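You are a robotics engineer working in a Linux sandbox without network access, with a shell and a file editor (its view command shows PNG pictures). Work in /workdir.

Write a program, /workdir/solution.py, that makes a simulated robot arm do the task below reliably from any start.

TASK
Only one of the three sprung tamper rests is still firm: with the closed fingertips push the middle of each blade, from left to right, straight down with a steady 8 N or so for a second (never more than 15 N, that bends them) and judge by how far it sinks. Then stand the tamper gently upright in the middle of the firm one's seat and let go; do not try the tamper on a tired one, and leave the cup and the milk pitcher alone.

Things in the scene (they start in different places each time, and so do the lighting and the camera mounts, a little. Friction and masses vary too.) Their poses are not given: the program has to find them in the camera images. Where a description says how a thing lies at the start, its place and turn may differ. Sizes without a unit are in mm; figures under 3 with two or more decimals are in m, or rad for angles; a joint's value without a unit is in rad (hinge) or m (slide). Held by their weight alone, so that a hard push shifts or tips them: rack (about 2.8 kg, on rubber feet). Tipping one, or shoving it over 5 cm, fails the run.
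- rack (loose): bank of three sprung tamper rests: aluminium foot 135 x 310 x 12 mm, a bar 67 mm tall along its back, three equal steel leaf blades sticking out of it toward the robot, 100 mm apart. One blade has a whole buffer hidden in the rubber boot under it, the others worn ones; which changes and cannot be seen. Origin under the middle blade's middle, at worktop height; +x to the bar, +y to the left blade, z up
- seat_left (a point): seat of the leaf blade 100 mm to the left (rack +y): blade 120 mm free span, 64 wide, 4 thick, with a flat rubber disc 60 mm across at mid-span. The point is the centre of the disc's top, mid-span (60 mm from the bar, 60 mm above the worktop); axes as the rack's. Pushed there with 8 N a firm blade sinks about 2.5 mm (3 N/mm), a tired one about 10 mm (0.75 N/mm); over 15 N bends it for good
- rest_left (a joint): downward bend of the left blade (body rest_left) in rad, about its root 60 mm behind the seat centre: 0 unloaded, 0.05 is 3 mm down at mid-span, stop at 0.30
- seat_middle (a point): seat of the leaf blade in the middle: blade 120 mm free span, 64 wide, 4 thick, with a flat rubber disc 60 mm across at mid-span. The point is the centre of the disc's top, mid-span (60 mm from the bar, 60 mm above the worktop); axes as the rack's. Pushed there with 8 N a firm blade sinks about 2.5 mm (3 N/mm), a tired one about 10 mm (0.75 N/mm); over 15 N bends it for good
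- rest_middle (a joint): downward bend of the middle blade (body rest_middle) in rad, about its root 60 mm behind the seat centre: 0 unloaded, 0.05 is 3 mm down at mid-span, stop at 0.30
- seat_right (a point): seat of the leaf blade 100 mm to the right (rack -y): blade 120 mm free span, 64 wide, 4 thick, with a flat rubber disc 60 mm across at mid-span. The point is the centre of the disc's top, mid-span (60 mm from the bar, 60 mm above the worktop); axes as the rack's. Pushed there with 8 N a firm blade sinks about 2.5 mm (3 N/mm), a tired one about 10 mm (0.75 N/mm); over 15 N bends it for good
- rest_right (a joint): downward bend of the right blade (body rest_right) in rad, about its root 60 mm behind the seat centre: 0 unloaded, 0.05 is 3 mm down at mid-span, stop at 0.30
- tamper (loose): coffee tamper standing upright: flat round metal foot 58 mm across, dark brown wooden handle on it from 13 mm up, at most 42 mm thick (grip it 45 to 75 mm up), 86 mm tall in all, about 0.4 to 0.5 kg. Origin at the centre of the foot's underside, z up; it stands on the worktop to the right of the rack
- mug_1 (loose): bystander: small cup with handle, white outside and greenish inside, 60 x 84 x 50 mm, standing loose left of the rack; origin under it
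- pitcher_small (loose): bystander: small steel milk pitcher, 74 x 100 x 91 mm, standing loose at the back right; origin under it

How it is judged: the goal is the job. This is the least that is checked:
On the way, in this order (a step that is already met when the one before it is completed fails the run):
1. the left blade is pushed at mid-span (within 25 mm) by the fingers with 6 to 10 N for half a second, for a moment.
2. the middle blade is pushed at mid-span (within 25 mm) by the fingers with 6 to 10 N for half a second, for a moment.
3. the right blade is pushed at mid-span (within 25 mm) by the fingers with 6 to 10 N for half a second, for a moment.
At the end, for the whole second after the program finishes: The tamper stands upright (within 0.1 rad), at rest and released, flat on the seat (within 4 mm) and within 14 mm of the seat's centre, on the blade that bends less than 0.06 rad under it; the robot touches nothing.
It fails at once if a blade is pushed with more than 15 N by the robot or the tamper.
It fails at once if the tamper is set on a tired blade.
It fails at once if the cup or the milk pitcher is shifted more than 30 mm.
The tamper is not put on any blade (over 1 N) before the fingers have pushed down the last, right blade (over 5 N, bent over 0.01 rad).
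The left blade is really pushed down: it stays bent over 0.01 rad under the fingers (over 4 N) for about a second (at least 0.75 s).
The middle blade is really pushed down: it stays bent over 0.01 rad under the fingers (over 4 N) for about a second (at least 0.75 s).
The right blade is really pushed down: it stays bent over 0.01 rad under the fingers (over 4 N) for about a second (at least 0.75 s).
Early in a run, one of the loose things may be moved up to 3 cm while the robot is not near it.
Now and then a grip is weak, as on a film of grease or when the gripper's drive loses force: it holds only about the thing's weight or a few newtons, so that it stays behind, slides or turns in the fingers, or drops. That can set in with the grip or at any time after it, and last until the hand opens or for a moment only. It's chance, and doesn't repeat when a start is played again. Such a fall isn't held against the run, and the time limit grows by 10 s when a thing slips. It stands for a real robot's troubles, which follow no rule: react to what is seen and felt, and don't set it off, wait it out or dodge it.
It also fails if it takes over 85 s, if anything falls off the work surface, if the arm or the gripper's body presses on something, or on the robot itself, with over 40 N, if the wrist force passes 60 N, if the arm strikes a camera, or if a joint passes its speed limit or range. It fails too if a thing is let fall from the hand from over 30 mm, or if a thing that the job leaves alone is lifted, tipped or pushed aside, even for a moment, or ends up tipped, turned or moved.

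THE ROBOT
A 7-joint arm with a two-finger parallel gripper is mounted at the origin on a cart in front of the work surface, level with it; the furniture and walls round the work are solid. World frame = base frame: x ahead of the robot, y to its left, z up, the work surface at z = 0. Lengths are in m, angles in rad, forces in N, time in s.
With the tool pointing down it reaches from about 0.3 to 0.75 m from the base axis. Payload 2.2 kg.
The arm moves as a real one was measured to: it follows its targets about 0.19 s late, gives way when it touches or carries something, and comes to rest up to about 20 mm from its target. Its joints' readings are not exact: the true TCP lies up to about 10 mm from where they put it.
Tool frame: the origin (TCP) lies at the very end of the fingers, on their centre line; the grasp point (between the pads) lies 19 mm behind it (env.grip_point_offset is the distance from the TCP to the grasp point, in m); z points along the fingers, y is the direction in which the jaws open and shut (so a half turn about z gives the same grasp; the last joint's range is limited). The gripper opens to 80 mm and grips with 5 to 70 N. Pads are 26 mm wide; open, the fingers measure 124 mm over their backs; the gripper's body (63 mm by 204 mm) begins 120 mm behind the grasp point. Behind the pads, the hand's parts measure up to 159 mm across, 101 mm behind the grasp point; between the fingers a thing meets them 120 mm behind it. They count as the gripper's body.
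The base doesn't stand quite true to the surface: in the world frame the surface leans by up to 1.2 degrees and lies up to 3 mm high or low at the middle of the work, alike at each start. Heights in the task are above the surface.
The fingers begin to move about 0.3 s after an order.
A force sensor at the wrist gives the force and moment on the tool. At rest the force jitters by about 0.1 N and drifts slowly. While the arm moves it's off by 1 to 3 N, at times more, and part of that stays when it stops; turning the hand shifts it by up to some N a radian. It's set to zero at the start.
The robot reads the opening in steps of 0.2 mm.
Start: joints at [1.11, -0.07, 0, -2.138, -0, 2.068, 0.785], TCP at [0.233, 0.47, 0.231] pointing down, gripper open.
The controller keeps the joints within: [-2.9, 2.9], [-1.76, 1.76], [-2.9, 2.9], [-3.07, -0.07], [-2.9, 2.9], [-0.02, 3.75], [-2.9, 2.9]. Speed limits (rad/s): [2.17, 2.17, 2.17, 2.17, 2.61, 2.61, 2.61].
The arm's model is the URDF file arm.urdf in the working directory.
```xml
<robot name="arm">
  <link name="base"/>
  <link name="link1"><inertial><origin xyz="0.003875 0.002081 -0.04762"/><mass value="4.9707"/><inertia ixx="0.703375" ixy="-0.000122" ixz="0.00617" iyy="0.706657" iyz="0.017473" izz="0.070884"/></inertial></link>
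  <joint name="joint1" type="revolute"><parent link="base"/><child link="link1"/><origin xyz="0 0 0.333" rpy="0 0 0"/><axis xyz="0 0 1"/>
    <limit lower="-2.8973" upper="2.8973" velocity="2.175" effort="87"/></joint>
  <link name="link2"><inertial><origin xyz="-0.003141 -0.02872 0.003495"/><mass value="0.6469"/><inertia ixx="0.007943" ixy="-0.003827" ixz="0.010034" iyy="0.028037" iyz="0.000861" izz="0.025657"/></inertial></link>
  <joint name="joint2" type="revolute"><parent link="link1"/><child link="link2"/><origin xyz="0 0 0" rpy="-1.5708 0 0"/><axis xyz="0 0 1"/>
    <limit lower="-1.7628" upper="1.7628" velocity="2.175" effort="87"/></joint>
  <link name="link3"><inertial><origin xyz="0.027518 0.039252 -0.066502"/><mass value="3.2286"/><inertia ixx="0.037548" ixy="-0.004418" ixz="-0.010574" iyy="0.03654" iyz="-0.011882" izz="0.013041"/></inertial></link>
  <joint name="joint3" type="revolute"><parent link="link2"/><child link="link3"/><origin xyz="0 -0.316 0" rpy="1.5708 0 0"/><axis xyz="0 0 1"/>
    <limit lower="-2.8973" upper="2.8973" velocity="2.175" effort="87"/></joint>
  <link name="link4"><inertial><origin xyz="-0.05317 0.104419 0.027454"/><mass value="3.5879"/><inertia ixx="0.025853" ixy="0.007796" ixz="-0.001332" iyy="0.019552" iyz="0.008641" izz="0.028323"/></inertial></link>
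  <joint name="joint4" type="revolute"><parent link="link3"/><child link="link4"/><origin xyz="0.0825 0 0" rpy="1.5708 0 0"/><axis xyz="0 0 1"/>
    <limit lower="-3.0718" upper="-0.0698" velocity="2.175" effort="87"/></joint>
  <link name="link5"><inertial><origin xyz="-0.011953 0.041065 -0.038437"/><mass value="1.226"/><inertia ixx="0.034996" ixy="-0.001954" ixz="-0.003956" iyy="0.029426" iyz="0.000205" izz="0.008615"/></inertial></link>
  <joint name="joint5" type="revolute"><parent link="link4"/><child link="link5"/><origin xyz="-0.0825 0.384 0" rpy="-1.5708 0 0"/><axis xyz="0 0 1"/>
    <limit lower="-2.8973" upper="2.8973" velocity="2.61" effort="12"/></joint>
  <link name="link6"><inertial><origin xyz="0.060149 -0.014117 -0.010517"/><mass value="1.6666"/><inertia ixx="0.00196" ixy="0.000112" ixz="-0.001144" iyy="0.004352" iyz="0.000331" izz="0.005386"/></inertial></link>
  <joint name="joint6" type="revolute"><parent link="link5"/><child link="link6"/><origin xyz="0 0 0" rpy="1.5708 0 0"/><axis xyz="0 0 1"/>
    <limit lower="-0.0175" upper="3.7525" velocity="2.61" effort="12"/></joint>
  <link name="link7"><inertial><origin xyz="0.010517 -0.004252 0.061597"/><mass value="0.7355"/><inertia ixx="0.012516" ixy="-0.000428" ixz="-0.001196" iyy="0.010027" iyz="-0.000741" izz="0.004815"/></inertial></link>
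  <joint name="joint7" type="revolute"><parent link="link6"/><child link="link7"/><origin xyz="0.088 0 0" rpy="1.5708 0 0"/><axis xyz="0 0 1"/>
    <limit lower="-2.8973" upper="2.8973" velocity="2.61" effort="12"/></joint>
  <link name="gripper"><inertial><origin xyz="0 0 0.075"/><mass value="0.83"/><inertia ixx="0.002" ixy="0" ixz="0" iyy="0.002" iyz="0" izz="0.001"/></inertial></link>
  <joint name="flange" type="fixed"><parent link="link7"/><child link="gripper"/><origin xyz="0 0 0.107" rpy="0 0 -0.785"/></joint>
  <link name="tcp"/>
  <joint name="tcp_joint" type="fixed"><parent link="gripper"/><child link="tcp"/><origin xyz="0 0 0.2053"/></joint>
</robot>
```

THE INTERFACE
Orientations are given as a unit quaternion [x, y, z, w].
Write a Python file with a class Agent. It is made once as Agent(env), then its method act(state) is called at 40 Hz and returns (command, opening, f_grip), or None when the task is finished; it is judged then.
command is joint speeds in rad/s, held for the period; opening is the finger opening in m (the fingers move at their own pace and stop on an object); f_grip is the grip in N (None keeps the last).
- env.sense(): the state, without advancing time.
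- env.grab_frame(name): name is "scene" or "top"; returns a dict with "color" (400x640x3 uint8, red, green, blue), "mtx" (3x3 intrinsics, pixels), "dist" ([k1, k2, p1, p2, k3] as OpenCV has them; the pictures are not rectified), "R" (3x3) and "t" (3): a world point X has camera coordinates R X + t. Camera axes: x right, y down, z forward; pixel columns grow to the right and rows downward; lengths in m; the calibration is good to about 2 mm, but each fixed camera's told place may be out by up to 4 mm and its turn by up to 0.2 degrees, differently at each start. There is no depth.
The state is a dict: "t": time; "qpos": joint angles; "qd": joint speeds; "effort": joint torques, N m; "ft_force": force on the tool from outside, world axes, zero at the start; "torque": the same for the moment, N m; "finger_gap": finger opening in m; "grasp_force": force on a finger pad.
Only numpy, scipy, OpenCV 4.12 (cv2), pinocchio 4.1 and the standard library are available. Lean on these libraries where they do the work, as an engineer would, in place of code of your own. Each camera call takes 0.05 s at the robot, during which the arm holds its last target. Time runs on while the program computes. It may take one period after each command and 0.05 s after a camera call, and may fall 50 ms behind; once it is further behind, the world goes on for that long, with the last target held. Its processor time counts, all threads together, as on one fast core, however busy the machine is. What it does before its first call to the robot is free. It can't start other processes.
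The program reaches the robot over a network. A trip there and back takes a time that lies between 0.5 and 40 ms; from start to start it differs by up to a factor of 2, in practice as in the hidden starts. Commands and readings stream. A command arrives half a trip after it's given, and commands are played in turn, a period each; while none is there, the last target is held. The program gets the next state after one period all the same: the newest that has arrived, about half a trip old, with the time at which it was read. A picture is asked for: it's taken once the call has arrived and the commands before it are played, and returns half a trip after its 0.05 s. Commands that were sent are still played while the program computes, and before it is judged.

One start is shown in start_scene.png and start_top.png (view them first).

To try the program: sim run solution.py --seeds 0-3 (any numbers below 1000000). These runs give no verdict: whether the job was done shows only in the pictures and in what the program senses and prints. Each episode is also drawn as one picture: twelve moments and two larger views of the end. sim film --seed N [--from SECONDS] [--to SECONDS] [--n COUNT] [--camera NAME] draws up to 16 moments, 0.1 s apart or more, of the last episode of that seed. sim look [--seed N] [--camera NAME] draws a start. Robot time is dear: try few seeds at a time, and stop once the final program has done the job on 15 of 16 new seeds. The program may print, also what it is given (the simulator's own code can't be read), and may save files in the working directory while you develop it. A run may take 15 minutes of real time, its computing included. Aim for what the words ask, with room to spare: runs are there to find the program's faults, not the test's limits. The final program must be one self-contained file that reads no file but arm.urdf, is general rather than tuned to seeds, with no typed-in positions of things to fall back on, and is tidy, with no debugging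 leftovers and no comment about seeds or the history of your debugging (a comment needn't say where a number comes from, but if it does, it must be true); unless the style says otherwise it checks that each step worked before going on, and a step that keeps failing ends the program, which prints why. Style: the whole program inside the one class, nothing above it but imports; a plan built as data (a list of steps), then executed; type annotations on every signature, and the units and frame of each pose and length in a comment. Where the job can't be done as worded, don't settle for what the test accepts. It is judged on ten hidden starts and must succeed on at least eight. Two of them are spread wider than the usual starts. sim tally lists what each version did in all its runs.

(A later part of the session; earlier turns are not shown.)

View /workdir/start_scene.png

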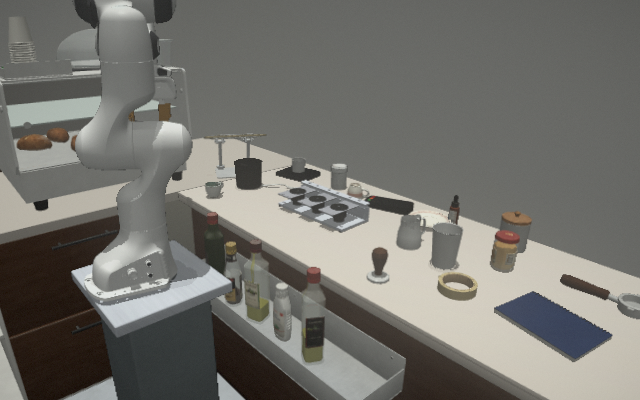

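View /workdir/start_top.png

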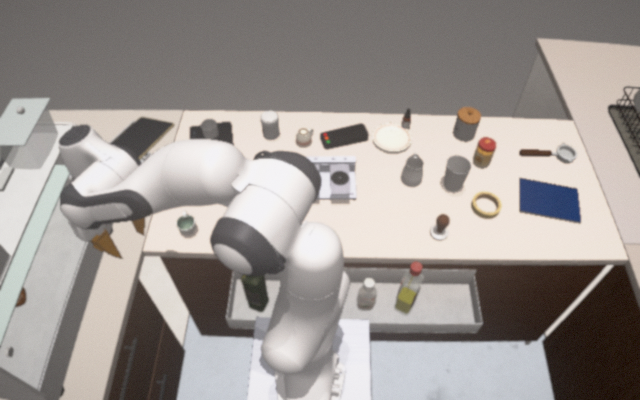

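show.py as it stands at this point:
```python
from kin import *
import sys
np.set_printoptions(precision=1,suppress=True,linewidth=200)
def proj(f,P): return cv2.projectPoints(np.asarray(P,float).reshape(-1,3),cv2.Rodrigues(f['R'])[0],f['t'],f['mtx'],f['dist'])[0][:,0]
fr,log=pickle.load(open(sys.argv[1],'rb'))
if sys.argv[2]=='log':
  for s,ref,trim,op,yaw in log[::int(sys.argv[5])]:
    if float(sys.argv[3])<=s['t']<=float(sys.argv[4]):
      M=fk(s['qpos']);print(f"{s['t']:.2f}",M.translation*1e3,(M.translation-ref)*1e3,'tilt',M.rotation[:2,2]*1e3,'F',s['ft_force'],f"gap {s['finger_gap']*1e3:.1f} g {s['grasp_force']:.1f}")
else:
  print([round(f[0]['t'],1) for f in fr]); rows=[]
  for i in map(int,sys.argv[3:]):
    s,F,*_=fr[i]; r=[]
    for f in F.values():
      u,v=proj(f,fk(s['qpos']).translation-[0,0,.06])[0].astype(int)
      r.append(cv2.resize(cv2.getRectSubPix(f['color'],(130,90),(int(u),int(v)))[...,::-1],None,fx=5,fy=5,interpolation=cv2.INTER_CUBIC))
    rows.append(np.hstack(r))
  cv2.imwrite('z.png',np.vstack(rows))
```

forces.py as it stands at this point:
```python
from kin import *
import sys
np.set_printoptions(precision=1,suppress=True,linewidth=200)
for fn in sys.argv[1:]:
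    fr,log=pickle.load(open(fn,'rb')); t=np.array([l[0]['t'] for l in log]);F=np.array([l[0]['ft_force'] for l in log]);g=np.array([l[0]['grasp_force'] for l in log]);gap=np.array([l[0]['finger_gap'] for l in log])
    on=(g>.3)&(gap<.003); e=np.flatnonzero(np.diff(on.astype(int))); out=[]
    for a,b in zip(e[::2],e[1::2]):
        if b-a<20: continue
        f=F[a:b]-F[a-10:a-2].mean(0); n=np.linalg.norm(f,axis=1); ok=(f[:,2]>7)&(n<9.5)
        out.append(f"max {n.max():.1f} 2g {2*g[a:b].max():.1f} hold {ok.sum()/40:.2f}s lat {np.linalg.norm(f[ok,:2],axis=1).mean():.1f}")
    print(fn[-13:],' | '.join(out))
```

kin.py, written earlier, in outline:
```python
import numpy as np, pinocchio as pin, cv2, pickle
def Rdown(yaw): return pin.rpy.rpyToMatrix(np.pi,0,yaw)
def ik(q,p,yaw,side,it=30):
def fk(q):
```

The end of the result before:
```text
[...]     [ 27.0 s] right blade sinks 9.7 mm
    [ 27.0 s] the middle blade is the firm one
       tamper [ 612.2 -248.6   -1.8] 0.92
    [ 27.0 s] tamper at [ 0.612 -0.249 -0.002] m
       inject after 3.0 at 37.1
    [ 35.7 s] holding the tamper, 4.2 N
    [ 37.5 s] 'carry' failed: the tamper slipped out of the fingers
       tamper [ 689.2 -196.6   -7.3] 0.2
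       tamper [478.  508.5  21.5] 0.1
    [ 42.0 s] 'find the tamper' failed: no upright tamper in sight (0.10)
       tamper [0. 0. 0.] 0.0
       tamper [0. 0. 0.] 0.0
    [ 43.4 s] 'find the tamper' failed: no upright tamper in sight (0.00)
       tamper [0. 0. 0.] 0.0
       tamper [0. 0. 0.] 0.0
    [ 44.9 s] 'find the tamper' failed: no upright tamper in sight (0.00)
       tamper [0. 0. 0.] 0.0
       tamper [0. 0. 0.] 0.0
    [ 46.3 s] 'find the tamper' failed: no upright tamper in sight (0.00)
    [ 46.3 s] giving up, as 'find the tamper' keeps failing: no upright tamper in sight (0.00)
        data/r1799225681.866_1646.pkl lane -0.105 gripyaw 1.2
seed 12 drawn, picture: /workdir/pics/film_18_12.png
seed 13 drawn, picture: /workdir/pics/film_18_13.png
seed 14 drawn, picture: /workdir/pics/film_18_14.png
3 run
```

```bash
cd /workdir; python3 -c "
import cv2,numpy as np,pickle,glob
R=[]
for fn in ['data/r1799225682.100_1643.pkl','data/r1799225681.927_1648.pkl','data/r1799225681.866_1646.pkl']:
    fr,_=pickle.load(open(fn,'rb')); F=fr[-1][1]
    R.append(cv2.resize(np.hstack([F['scene']['color'][150:310,220:540,::-1],F['top']['color'][110:270,220:540,::-1]]),None,fx=2,fy=2,interpolation=cv2.INTER_CUBIC))
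cv2.imwrite('z.png',np.vstack(R))"; sim film --seed 13 --from 38.9 --to 40.4 --n 16; python3 show.py data/r1799225507.404_1566.pkl log 34 39 3;  python3 forces.py data/r17992255* data/r17992256*
```

View /workdir/z.png

```text
picture: /workdir/pics/part_0_13.png
34.07 [ 459.1 -430.7   33.3] [ 0.4 -0.5 -9. ] tilt [ 0.8 -0.8] F [-2.8  6.4  0.4] gap 36.0 g 15.7
34.14 [ 459.2 -430.7   33.3] [  0.4  -0.5 -11.9] tilt [ 0.8 -0.9] F [-2.5  6.5 -0.3] gap 36.0 g 15.7
34.22 [ 459.1 -430.8   33.5] [  0.3  -0.7 -14.9] tilt [ 0.9 -1.2] F [-2.4  6.5 -1.4] gap 36.0 g 15.7
34.29 [ 458.9 -431.4   34. ] [  0.1  -1.2 -17.4] tilt [ 1.1 -2.1] F [-2.1  6.6 -1.4] gap 36.2 g 15.7
34.37 [ 458.7 -432.6   35.3] [ -0.1  -2.4 -18.8] tilt [ 1.7 -4.5] F [-2.5  6.1 -2.3] gap 36.3 g 15.7
34.44 [ 458.5 -434.1   37.3] [ -0.3  -3.9 -19.2] tilt [ 2.6 -8.2] F [-2.2  6.5 -1.8] gap 36.5 g 15.7
34.52 [ 458.6 -435.6   39.6] [ -0.2  -5.4 -18.6] tilt [  3.8 -12.4] F [-2.4  6.4 -1.7] gap 36.7 g 15.7
34.59 [ 459.  -436.7   42. ] [  0.3  -6.5 -17.4] tilt [  5.2 -16.2] F [-2.4  6.4 -1.8] gap 36.7 g 15.7
34.67 [ 459.6 -437.6   44.2] [  0.8  -7.4 -15.6] tilt [  7.1 -19.4] F [-2.6  6.4 -1.9] gap 36.7 g 15.7
34.74 [ 460.1 -438.1   45.9] [  1.4  -7.9 -13.9] tilt [  8.6 -21.4] F [-3.1  6.5 -1.4] gap 36.7 g 15.7
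34.82 [ 460.4 -438.2   47.1] [  1.6  -8.  -12.7] tilt [  9.3 -22. ] F [-2.4  6.1 -1.9] gap 36.7 g 15.7
34.89 [ 460.1 -438.    48.8] [  1.3  -7.8 -11. ] tilt [  9.2 -21.1] F [-2.6  5.3 -2.1] gap 36.7 g 15.7
34.97 [ 459.6 -437.2   51.6] [ 0.8 -7.  -8.2] tilt [  8.7 -18. ] F [-2.2  4.6 -1.9] gap 36.7 g 15.7
35.04 [ 458.9 -435.8   55. ] [ 0.1 -5.6 -4.8] tilt [  7.8 -12.9] F [-2.5  4.9 -2.2] gap 36.7 g 15.7
35.12 [ 458.3 -434.    58.5] [-0.4 -3.8 -1.3] tilt [ 6.9 -7.3] F [-2.6  4.5 -2.7] gap 36.7 g 15.7
35.19 [ 458.1 -432.1   61.4] [-0.6 -1.9  1.8] tilt [ 6.2 -2.4] F [-3.6  4.7 -1.8] gap 36.7 g 15.7
35.27 [ 458.2 -430.5   63.3] [-0.5 -0.3  4.4] tilt [5.7 1.2] F [-2.9  5.2 -1.2] gap 36.5 g 15.7
35.34 [ 458.5 -429.5   64.2] [-0.3  0.7  6.4] tilt [5.4 2.8] F [-3.5  5.1 -1.3] gap 36.5 g 15.7
35.42 [ 458.7 -429.1   64.2] [-0.1  1.1  7.9] tilt [5.2 3.3] F [-2.9  4.9 -0.9] gap 36.5 g 15.7
35.49 [ 458.7 -429.1   64.2] [-0.1  1.1  9.7] tilt [5.2 3.4] F [-2.9  4.8 -1.1] gap 36.5 g 15.7
35.57 [ 458.7 -429.    64.1] [-0.1  1.2 11.8] tilt [5.2 3.4] F [-2.8  4.9 -0.7] gap 36.5 g 15.7
35.64 [ 458.6 -429.1   64.1] [-0.2  1.1 14.2] tilt [5.1 3.3] F [-2.5  5.1 -0.1] gap 36.5 g 15.7
35.72 [ 458.6 -429.1   64.1] [-0.2  1.1 16.7] tilt [5.  3.3] F [-2.2  5.4  0.5] gap 36.5 g 15.7
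35.79 [ 458.6 -429.    63.9] [-0.2  1.2 19.3] tilt [4.8 3.4] F [-2.5  5.   1.5] gap 36.5 g 15.7
35.87 [ 458.6 -428.9   63.5] [-0.2  1.3 21.6] tilt [4.6 3.5] F [-2.4  4.1  1.3] gap 36.5 g 15.7
35.94 [ 458.5 -428.8   62.7] [-0.3  1.4 23.5] tilt [3.9 3.6] F [-2.2  3.7  1.3] gap 36.5 g 15.7
36.02 [ 458.5 -428.3   61.1] [-0.3  1.9 24.4] tilt [2.6 4.2] F [-2.   3.9  1.7] gap 36.7 g 15.7
36.09 [ 458.4 -427.4   58.7] [-0.4  2.8 24.5] tilt [0.7 5.9] F [-2.4  3.3  1.5] gap 36.7 g 15.7
36.17 [ 458.2 -426.4   55.9] [-0.6  3.8 23.8] tilt [-1.1  8.3] F [-2.3  3.3  1.4] gap 36.7 g 15.7
36.24 [ 457.9 -425.4   53. ] [-0.9  4.8 22.7] tilt [-2.9 11.1] F [-2.1  3.5  2.3] gap 36.7 g 15.7
36.32 [ 457.6 -424.9   50.3] [-1.2  5.3 21.5] tilt [-4.1 12.8] F [-2.2  3.8  2. ] gap 36.7 g 15.7
36.39 [ 457.4 -424.7   48. ] [-1.4  5.5 20.3] tilt [-4.8 13.5] F [-2.1  3.8  1.5] gap 36.7 g 15.7
36.47 [ 457.2 -424.7   46.1] [-1.5  5.5 19.1] tilt [-5.2 14. ] F [-2.6  4.3  1.2] gap 36.7 g 15.7
36.54 [ 457.2 -424.6   44.6] [-1.6  5.5 17.8] tilt [-5.5 14.3] F [-2.5  4.1  1.2] gap 36.7 g 15.7
36.62 [ 457.1 -424.6   43.6] [-1.7  5.6 16.8] tilt [-5.7 14.6] F [-2.4  3.9  1.4] gap 36.7 g 15.7
36.69 [ 457.  -424.6   43.1] [-1.8  5.6 16.3] tilt [-5.9 14.7] F [-2.4  3.9  1.1] gap 36.7 g 15.7
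36.77 [ 457.  -424.6   42.9] [-1.8  5.6 16.2] tilt [-5.9 14.8] F [-2.4  4.1  1.5] gap 36.7 g 15.7
36.84 [ 457.  -424.6   43. ] [-1.8  5.6 16.2] tilt [-5.9 14.7] F [-2.5  4.   1.5] gap 36.7 g 15.7
36.92 [ 457.  -424.6   42.9] [-1.8  5.6 16.1] tilt [-5.9 14.8] F [-2.5  4.2  1.4] gap 36.7 g 15.7
36.99 [ 457.  -424.5   42.9] [-1.8  5.6 16.1] tilt [-5.9 14.9] F [-2.4  4.2  1.5] gap 36.7 g 15.7
37.07 [ 457.  -424.6   42.9] [-1.8  5.6 16.2] tilt [-5.9 14.8] F [-2.3  4.2  1.6] gap 36.7 g 15.7
37.14 [ 457.  -424.4   42.8] [-1.7  5.8 16. ] tilt [-6.  15.2] F [-2.5  4.6  0.7] gap 40.8 g 0.2
37.22 [ 457.3 -423.6   41.9] [-1.4  6.6 15.1] tilt [-6.1 16.8] F [-2.7  4.9  0.5] gap 47.4 g 0.0
37.29 [ 457.7 -422.5   40.8] [-1.1  7.7 14. ] tilt [-6.6 18.7] F [-2.9  5.4 -0.1] gap 54.8 g 0.0
37.37 [ 457.9 -421.8   40. ] [-0.9  8.4 13.2] tilt [-7.2 19.7] F [-2.5  5.5 -0.3] gap 62.3 g 0.0
37.44 [ 457.9 -421.6   39.7] [-0.   0.1 -0.1] tilt [-7.5 20. ] F [-2.4  5.7 -0.2] gap 69.8 g 0.0
37.52 [ 457.8 -421.7   40.1] [-0.   0.   0.2] tilt [-7.6 19.2] F [-2.6  5.5 -1. ] gap 73.2 g 0.0
37.59 [ 458.3 -422.1   42.6] [ 0.4 -0.4  2.8] tilt [-6.5 14.6] F [-3.   5.7 -0. ] gap 73.8 g 0.0
37.67 [ 459.2 -422.1   45.2] [ 1.3 -0.4  5.3] tilt [-5.4  9.9] F [-2.6  5.8  0.3] gap 74.0 g 0.0
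37.74 [ 459.9 -421.7   46.7] [ 2.  -0.   6.8] tilt [-4.9  7.2] F [-2.4  5.8 -0.2] gap 71.9 g 0.0
37.82 [ 460.3 -421.1   47.1] [2.5 0.6 7.3] tilt [-4.8  6.4] F [-2.5  5.8 -0.1] gap 68.8 g 0.0
37.89 [ 460.3 -420.6   47. ] [2.4 1.1 7.1] tilt [-5.2  6.6] F [-2.4  5.6 -0.3] gap 68.1 g 0.0
37.97 [ 460.  -420.6   46.8] [2.1 1.1 7. ] tilt [-5.5  6.8] F [-2.5  5.7 -0.3] gap 68.0 g 0.0
38.04 [ 459.7 -420.6   46.7] [1.8 1.1 6.8] tilt [-5.7  7. ] F [-2.6  5.7  0.1] gap 68.0 g 0.0
38.12 [ 459.5 -420.6   46.6] [-0.1  0.   6.5] tilt [-5.9  7.3] F [-2.5  5.5 -0. ] gap 68.0 g 0.0
38.19 [ 459.4 -420.6   46.6] [-0.1  0.   5.6] tilt [-5.8  7.3] F [-2.3  5.4 -0.2] gap 68.0 g 0.0
38.27 [ 459.4 -420.6   46.6] [-0.2 -0.   3.8] tilt [-5.8  7.3] F [-2.4  5.6 -0.3] gap 68.0 g 0.0
38.34 [ 459.2 -420.8   46.8] [-0.3 -0.2  1.4] tilt [-5.9  6.9] F [-2.6  5.5 -0.3] gap 68.0 g 0.0
38.42 [ 459.  -421.2   47.5] [-0.5 -0.7 -1.1] tilt [-5.6  5.6] F [-1.7  5.5 -0.3] gap 68.0 g 0.0
38.49 [ 458.9 -421.9   48.9] [-0.6 -1.3 -3.8] tilt [-5.2  3. ] F [-2.1  5.6 -0.7] gap 68.0 g 0.0
38.57 [ 458.9 -422.8   51.1] [-0.6 -2.2 -6.3] tilt [-4.3 -0.9] F [-1.9  6.3 -1. ] gap 68.0 g 0.0
38.64 [ 459.3 -423.9   54.1] [-0.3 -3.3 -8.7] tilt [-3.  -6.2] F [-2.6  6.  -0.1] gap 68.0 g 0.0
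38.72 [ 459.8 -424.8   57.8] [  0.3  -4.2 -11. ] tilt [ -0.9 -11.2] F [-2.3  5.1 -0.8] gap 68.0 g 0.0
38.79 [ 460.4 -424.7   62.4] [  0.9  -4.2 -12.9] tilt [  1.5 -13.1] F [-2.4  5.2 -0.4] gap 68.0 g 0.0
38.87 [ 461.  -424.1   67.8] [  1.5  -3.5 -14.5] tilt [  4.1 -12.5] F [-1.3  4.9 -0.5] gap 68.0 g 0.0
38.94 [ 461.5 -423.1   73.8] [  2.   -2.5 -15.8] tilt [  7.2 -10.3] F [-2.8  5.5 -0. ] gap 68.0 g 0.0
.336_1572.pkl max 8.5 2g 8.3 hold 1.68s lat 1.4 | max 8.1 2g 7.9 hold 1.57s lat 1.2 | max 9.6 2g 9.4 hold 2.67s lat 1.1
.347_1568.pkl max 8.1 2g 7.8 hold 1.30s lat 0.9 | max 9.7 2g 9.7 hold 2.27s lat 0.9 | max 8.4 2g 8.2 hold 1.60s lat 1.0
.372_1565.pkl max 10.2 2g 9.9 hold 2.55s lat 1.4 | max 8.6 2g 8.3 hold 1.60s lat 1.5 | max 8.8 2g 8.3 hold 1.85s lat 1.9
.404_1566.pkl max 8.8 2g 8.7 hold 1.65s lat 1.7 | max 8.5 2g 7.9 hold 1.50s lat 1.9 | max 8.5 2g 8.3 hold 1.77s lat 1.4
.866_1646.pkl max 8.5 2g 8.4 hold 1.48s lat 1.4 | max 10.0 2g 10.0 hold 2.40s lat 1.4 | max 8.3 2g 8.3 hold 1.52s lat 1.4
.927_1648.pkl max 9.2 2g 9.2 hold 2.70s lat 0.9 | max 8.1 2g 8.0 hold 1.52s lat 1.4 | max 8.1 2g 7.8 hold 1.43s lat 0.9
.100_1643.pkl max 10.4 2g 10.3 hold 2.30s lat 1.3 | max 7.8 2g 7.6 hold 1.32s lat 1.0 | max 8.0 2g 7.8 hold 1.52s lat 1.0
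```

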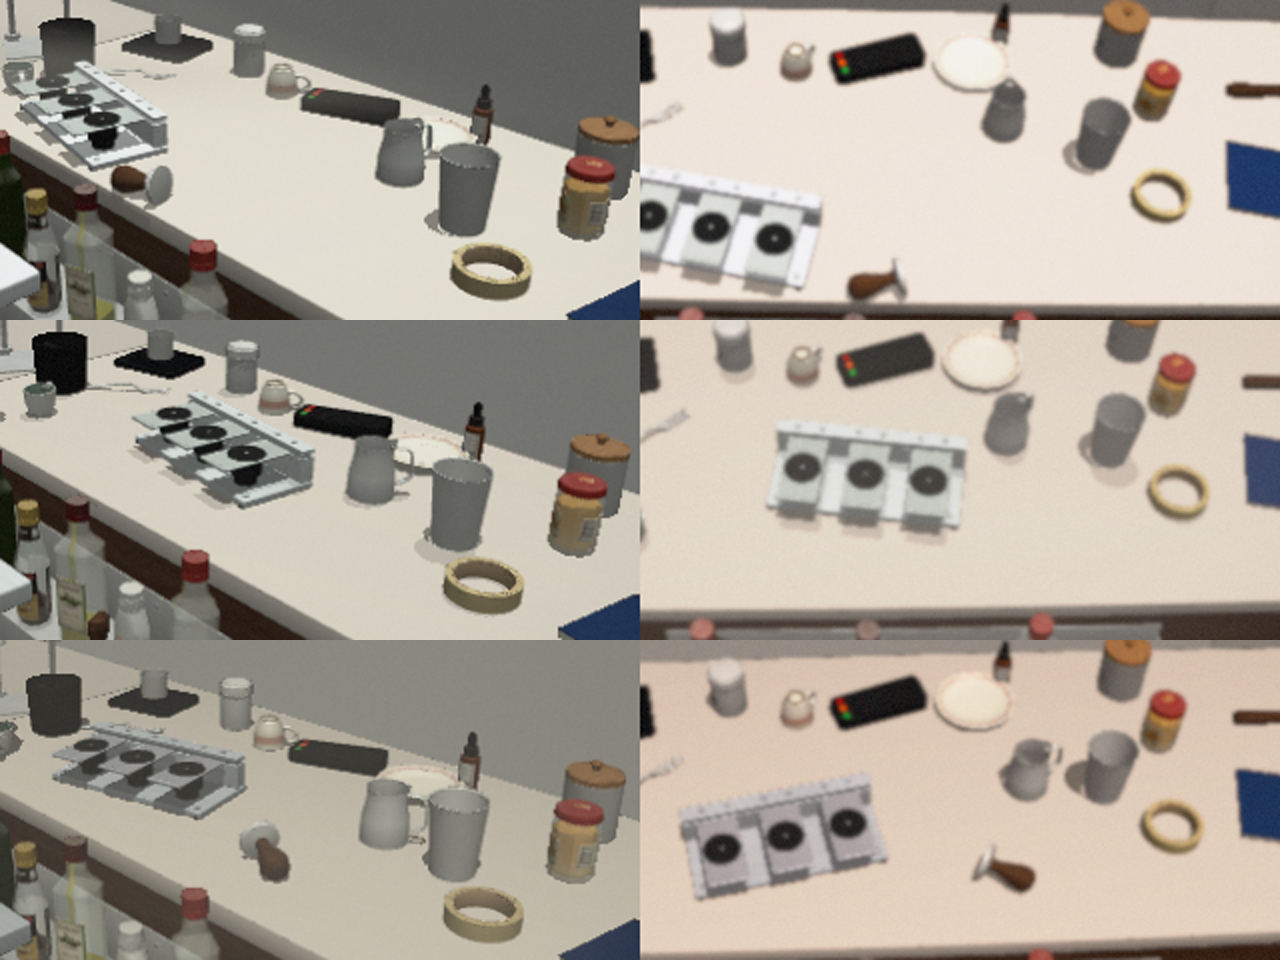

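```bash
cd /workdir; python3 - <<'E'
import pickle,glob,numpy as np
for fn in sorted(glob.glob('data/r*.pkl')):
    fr,log=pickle.load(open(fn,'rb'))
    g=np.array([l[0]['grasp_force'] for l in log]);gap=np.array([l[0]['finger_gap'] for l in log])*1e3;op=np.array([l[3] for l in log]);Fz=np.array([l[0]['ft_force'][2] for l in log])
    i=np.flatnonzero((g>30)&(gap>30)&(op==0))[12:-3]
    k=np.convolve(Fz[i],np.ones(12)/12,'valid')[40:-60]
    print(fn[-13:],np.unique(gap[i].round(1)),g[i].min().round(1),g[i].max().round(1), (k.min().round(1),k.max().round(1)) if len(k) else '')
E
```

View /workdir/pics/part_0_13.png

```text
.408_1267.pkl [36.3] 49.9 50.0 (np.float64(-5.4), np.float64(-2.7))
.410_1265.pkl [36.3] 49.0 49.2 (np.float64(-5.2), np.float64(-3.2))
.342_1381.pkl [36.3] 49.9 50.0 (np.float64(-5.1), np.float64(-2.8))
.404_1383.pkl [36.3] 50.0 50.0 (np.float64(-5.5), np.float64(-3.1))
.433_1380.pkl [36.2 36.3] 49.5 49.6 (np.float64(-5.9), np.float64(-3.2))
.926_1385.pkl [36.2] 49.0 49.3 (np.float64(-4.7), np.float64(-2.5))
.731_1414.pkl [36.3] 49.7 49.8 (np.float64(-5.6), np.float64(-2.9))
.511_1422.pkl [36.3] 50.0 50.0 (np.float64(-5.2), np.float64(-2.3))
.336_1572.pkl [36.3] 49.8 49.9 (np.float64(-5.4), np.float64(-3.5))
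.347_1568.pkl [36.2] 49.0 49.4 (np.float64(-5.5), np.float64(-2.8))
.372_1565.pkl [36.3] 49.7 49.8 (np.float64(-4.9), np.float64(-3.3))
.404_1566.pkl [32.9] 48.8 49.3 (np.float64(-6.0), np.float64(-3.5))
.866_1646.pkl [36.3] 49.7 49.8 (np.float64(-4.7), np.float64(-4.2))
.927_1648.pkl [36.3] 49.7 49.7 (np.float64(-5.0), np.float64(-4.1))
.100_1643.pkl [36.3] 49.7 49.7 (np.float64(-4.9), np.float64(-3.7))
```

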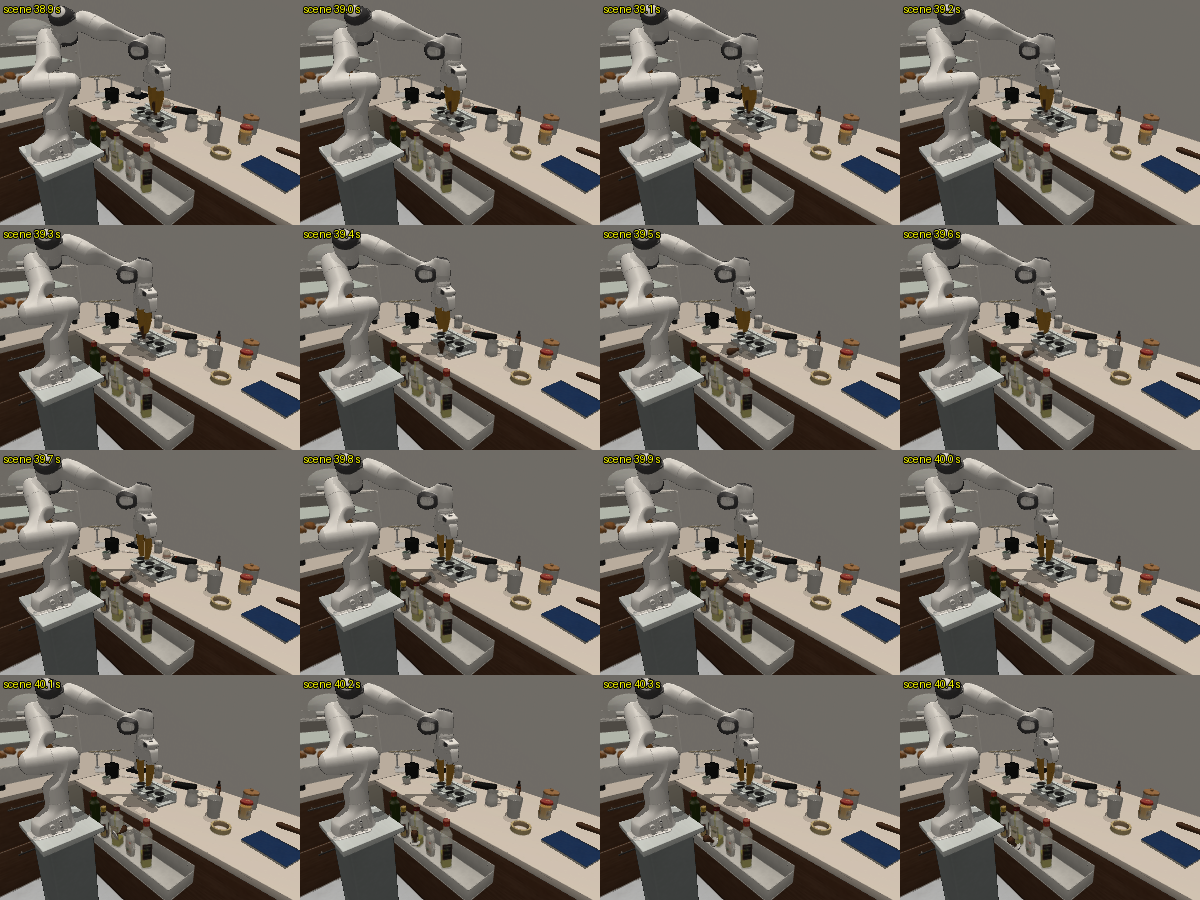

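```bash
cd /workdir; python3 show.py data/r1799225507.404_1566.pkl log 32.4 34 4; echo; python3 show.py data/r1799225507.404_1566.pkl log 43.5 48 6; python3 show.py data/r1799225507.404_1566.pkl log 58 60 8;python3 - <<'E'
from kin import *
import glob
for fn in sorted(glob.glob('data/r*.pkl')):
    fr,log=pickle.load(open(fn,'rb'))
    g=np.array([l[0]['grasp_force']>10 and l[0]['finger_gap']>.02 for l in log])
    for i in np.flatnonzero(np.diff(g.astype(int))==1):
        s=log[i+6][0]; print(fn[-13:],round(s['t'],1),((fk(s['qpos']).translation-log[i][1])*1e3).round(1),round(s['finger_gap']*1e3,1),round(log[i][4],1))
E
```

```text
32.47 [ 458.  -430.3   39. ] [-0.8 -0.1  2.6] tilt [-4.7 -0.5] F [-2.6  5.6 -0.4] gap 68.0 g 0.0
32.57 [ 458.1 -430.5   35.5] [-0.7 -0.3  0.5] tilt [-4.5 -1.6] F [-2.2  6.1 -0.9] gap 68.0 g 0.0
32.67 [ 458.3 -430.6   33.7] [-0.5 -0.4 -1.1] tilt [-3.3 -1.6] F [-2.7  6.2  0.1] gap 68.0 g 0.0
32.77 [ 458.5 -430.7   33.3] [-0.2 -0.5 -1.5] tilt [-1.9 -1.3] F [-2.4  5.1 -0. ] gap 68.0 g 0.0
32.87 [ 458.8 -430.7   33.3] [ 0.  -0.5 -1.5] tilt [-0.7 -1.2] F [-2.3  5.6 -0.2] gap 68.0 g 0.0
32.97 [ 459.  -430.7   33.3] [ 0.2 -0.5 -1.5] tilt [-0.  -1.1] F [-2.5  5.4 -0.1] gap 68.0 g 0.0
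33.07 [ 459.1 -430.7   33.3] [ 0.3 -0.5 -1.5] tilt [ 0.4 -1. ] F [-2.7  5.6 -0.1] gap 68.0 g 0.0
33.17 [ 459.1 -430.7   33.3] [ 0.3 -0.5 -1.5] tilt [ 0.4 -1. ] F [-2.5  5.5 -0.1] gap 68.0 g 0.0
33.27 [ 459.1 -430.6   33.3] [ 0.4 -0.5 -1.5] tilt [ 0.5 -0.9] F [-2.5  5.5 -0.3] gap 63.9 g 0.0
33.37 [ 459.1 -430.7   33.3] [ 0.3 -0.5 -1.5] tilt [ 0.5 -0.9] F [-2.5  5.5 -0.1] gap 54.8 g 0.0
33.47 [ 459.1 -430.7   33.3] [ 0.3 -0.5 -1.5] tilt [ 0.5 -1. ] F [-2.6  5.6 -0.1] gap 44.8 g 0.0
33.57 [ 459.1 -430.6   33.3] [ 0.4 -0.4 -1.5] tilt [ 0.7 -0.8] F [-2.1  6.1 -0.8] gap 36.3 g 49.5
33.67 [ 459.2 -430.7   33.3] [ 0.4 -0.5 -1.5] tilt [ 0.9 -0.9] F [-2.7  6.3 -0.3] gap 36.3 g 49.5
33.77 [ 459.2 -430.7   33.3] [ 0.4 -0.5 -1.7] tilt [ 0.8 -0.8] F [-2.6  6.2  0.4] gap 35.9 g 16.3
33.87 [ 459.2 -430.6   33.3] [ 0.4 -0.4 -3. ] tilt [ 0.8 -0.8] F [-2.7  6.5  0.4] gap 36.0 g 15.8
33.97 [ 459.1 -430.6   33.3] [ 0.4 -0.4 -5.6] tilt [ 0.8 -0.8] F [-2.9  6.5  0.4] gap 36.0 g 15.7

43.62 [ 457.4 -426.3   93.1] [-1.2 -1.7  3.5] tilt [-0.4 -1.9] F [-1.9  2.  -0.4] gap 68.0 g 0.0
43.77 [ 457.7 -425.9   92.7] [-0.9 -1.4 10.7] tilt [-0.4 -1.4] F [-1.8  2.6  0.1] gap 68.0 g 0.0
43.92 [ 459.7 -424.3   88.7] [ 1.1  0.2 16.1] tilt [ 1.8 -0.3] F [-2.4  2.1  0.1] gap 68.0 g 0.0
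44.07 [ 461.1 -422.4   79.5] [ 2.5  2.1 17.1] tilt [5.  2.3] F [-2.1  3.5  0.8] gap 68.0 g 0.0
44.22 [ 460.6 -421.9   67.5] [ 2.   2.6 14.9] tilt [5.9 4.2] F [-0.9  2.4 -0.7] gap 68.0 g 0.0
44.37 [ 459.2 -422.9   54.9] [ 0.6  1.6 10.9] tilt [3.2 3.7] F [-1.8  2.8 -0.2] gap 68.0 g 0.0
44.52 [ 457.9 -424.3   43.9] [-0.7  0.2  6.4] tilt [-0.6  1.6] F [-2.1  2.3 -1.1] gap 68.0 g 0.0
44.67 [ 457.3 -424.9   36. ] [-1.3 -0.3  2.2] tilt [-3.1 -0.1] F [-1.5  2.9  0.1] gap 68.0 g 0.0
44.82 [ 457.6 -424.7   31.9] [-1.  -0.2 -1.2] tilt [-3.8 -1. ] F [-2.3  2.3 -0.3] gap 68.0 g 0.0
44.97 [ 457.9 -424.6   31.1] [-0.7 -0.1 -2. ] tilt [-3.3 -1.3] F [-2.2  2.2 -0.2] gap 68.0 g 0.0
45.12 [ 458.1 -424.7   31.2] [-0.5 -0.2 -1.9] tilt [-2.6 -1.7] F [-1.9  2.1 -0.1] gap 68.0 g 0.0
45.27 [ 458.1 -424.7   31.1] [-0.5 -0.1 -2. ] tilt [-2.6 -1.5] F [-2.1  2.1  0. ] gap 68.0 g 0.0
45.42 [ 458.2 -424.6   31.2] [-0.4 -0.1 -1.9] tilt [-2.5 -1.5] F [-2.   2.3 -0.2] gap 63.9 g 0.0
45.57 [ 458.2 -424.7   31.2] [-0.4 -0.2 -1.9] tilt [-2.4 -1.6] F [-1.9  2.1 -0. ] gap 49.9 g 0.0
45.72 [ 458.4 -425.2   31.4] [-0.2 -0.7 -1.7] tilt [-1.5 -3.3] F [-2.3  3.3  1.6] gap 35.0 g 24.6
45.87 [ 458.4 -425.2   31.3] [-0.1 -0.7 -1.8] tilt [-1.5 -3.3] F [-2.7  3.4  3. ] gap 32.9 g 48.8
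46.02 [ 458.4 -425.2   31.4] [-0.1 -0.7 -3.2] tilt [-1.5 -3.4] F [-2.7  3.4  3.1] gap 32.9 g 48.8
46.17 [ 458.4 -425.3   31.4] [-0.2 -0.8 -7.4] tilt [-1.4 -3.4] F [-2.6  3.4  2.8] gap 32.9 g 48.8
46.32 [ 458.4 -425.4   31.5] [ -0.1  -0.9 -13.1] tilt [-1.4 -3.6] F [-2.2  3.4 -0.2] gap 32.9 g 49.0
46.47 [ 458.3 -425.7   31.8] [ -0.3  -1.2 -18.8] tilt [-1.2 -4.1] F [-1.7  2.2 -4.5] gap 32.9 g 49.3
46.62 [ 458.  -427.2   33.3] [ -0.6  -2.7 -22.2] tilt [-0.4 -6.9] F [-2.1  2.8 -4.5] gap 32.9 g 49.3
46.77 [ 458.2 -430.2   37.3] [ -0.4  -5.7 -20.6] tilt [  1.7 -14.2] F [-1.8  2.4 -4.3] gap 32.9 g 49.3
46.92 [ 459.  -431.9   40.8] [  0.4  -7.4 -17.3] tilt [  3.6 -20.4] F [-2.1  2.8 -4.6] gap 32.9 g 49.3
47.07 [ 459.  -430.6   43.8] [  0.4  -6.  -14.3] tilt [  3.1 -17.2] F [-2.   1.6 -4.7] gap 32.9 g 49.3
47.22 [ 458.8 -426.9   51.2] [ 0.2 -2.4 -6.9] tilt [ 1.9 -6.8] F [-1.3  1.  -3.4] gap 32.9 g 49.3
47.37 [ 458.9 -424.5   58.6] [0.3 0.  0.4] tilt [ 1.9 -0.4] F [-1.5  2.2 -4.4] gap 32.9 g 49.3
47.52 [ 459.1 -423.4   61.9] [0.5 1.1 2.3] tilt [2.  1.9] F [-2.1  2.3 -4.3] gap 32.9 g 49.3
47.67 [ 459.  -423.1   62. ] [ 0.5  1.4 -2. ] tilt [1.8 2.7] F [-1.7  2.2 -4.6] gap 32.9 g 49.3
47.82 [ 459.  -423.4   62.6] [ 0.4  1.1 -9.6] tilt [2.1 2.4] F [-1.8  2.2 -5.2] gap 32.9 g 49.3
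47.97 [ 459.1 -424.5   67.1] [  0.5   0.  -17. ] tilt [3.8 1.8] F [-1.6  3.3 -5.3] gap 32.9 g 49.3
58.08 [556.6 113.   97.7] [ 3.1 -0.1  8.8] tilt [ 4.6 -0.1] F [-2.5  2.3 -1.3] gap 32.9 g 49.1
58.27 [556.9 112.7  97.5] [ 3.4 -0.4  8.6] tilt [ 5.9 -0.9] F [-1.6  1.7 -0.5] gap 46.1 g 0.0
58.48 [557.8 112.3  97.8] [0.  0.  8.9] tilt [ 8.9 -2.2] F [-2.   2.1 -0.2] gap 66.0 g 0.0
58.67 [557.9 112.3  97.8] [0.1 0.  6.3] tilt [ 9.1 -2.3] F [-1.9  2.1 -0.2] gap 73.8 g 0.0
58.88 [557.9 112.2  97.8] [ 0.1 -0.1 -0.4] tilt [ 9.1 -2.2] F [-2.   2.1 -0.2] gap 74.0 g 0.0
59.08 [560.5 111.1 100.9] [ 2.6 -1.1 -7.6] tilt [15.2 -2.4] F [-2.   2.1 -1.4] gap 74.0 g 0.0
59.27 [563.4 111.  110. ] [  5.5  -1.3 -11.7] tilt [16.6  5.7] F [-1.7  1.5  0.7] gap 74.0 g 0.0
59.48 [563.6 113.  122.9] [  5.8   0.7 -13.9] tilt [11.6 17.6] F [-2.6  2.3  0.1] gap 74.0 g 0.0
59.67 [561.1 113.3 137.7] [  3.3   1.  -15.2] tilt [ 5.3 11.4] F [-2.   2.6 -0.4] gap 74.0 g 0.0
59.88 [558.6 112.8 153.3] [  0.7   0.5 -15.8] tilt [1.4 1. ] F [-1.3  2.1 -0.2] gap 74.0 g 0.0
.408_1267.pkl 30.5 [ 0.2 -1.4 -1.2] 36.3 -0.2
.410_1265.pkl 33.0 [-0.  -1.8 -0.9] 36.3 -0.4
.342_1381.pkl 33.7 [ 0.5 -0.3 -2. ] 36.3 -0.2
.404_1383.pkl 36.3 [-0.7  1.   0.3] 36.3 -0.6
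.433_1380.pkl 33.0 [ 0.3 -0.2 -1.6] 36.2 0.0
.926_1385.pkl 33.6 [-0.2 -0.9 -1.7] 36.2 0.0
.731_1414.pkl 32.0 [-0.1 -0.4 -1.7] 36.3 0.0
.511_1422.pkl 35.5 [-0.1  0.8  0.1] 36.3 0.0
.336_1572.pkl 35.6 [ 0.2 -0.6 -2.2] 36.3 0.0
.347_1568.pkl 35.7 [-0.3 -0.9 -2.1] 36.2 0.0
.372_1565.pkl 34.7 [ 0.8 -0.4 -1.2] 36.3 -1.0
.404_1566.pkl 33.7 [ 0.4 -0.5 -1.5] 36.3 0.0
.404_1566.pkl 45.8 [-0.2 -0.7 -1.8] 32.9 0.6
.866_1646.pkl 34.2 [ 0.2 -0.2 -2.7] 36.3 1.2
.927_1648.pkl 34.8 [ 0.7 -0.  -2.9] 36.3 -0.2
.100_1643.pkl 35.5 [ 1.5 -1.  -2.1] 36.3 0.0
```

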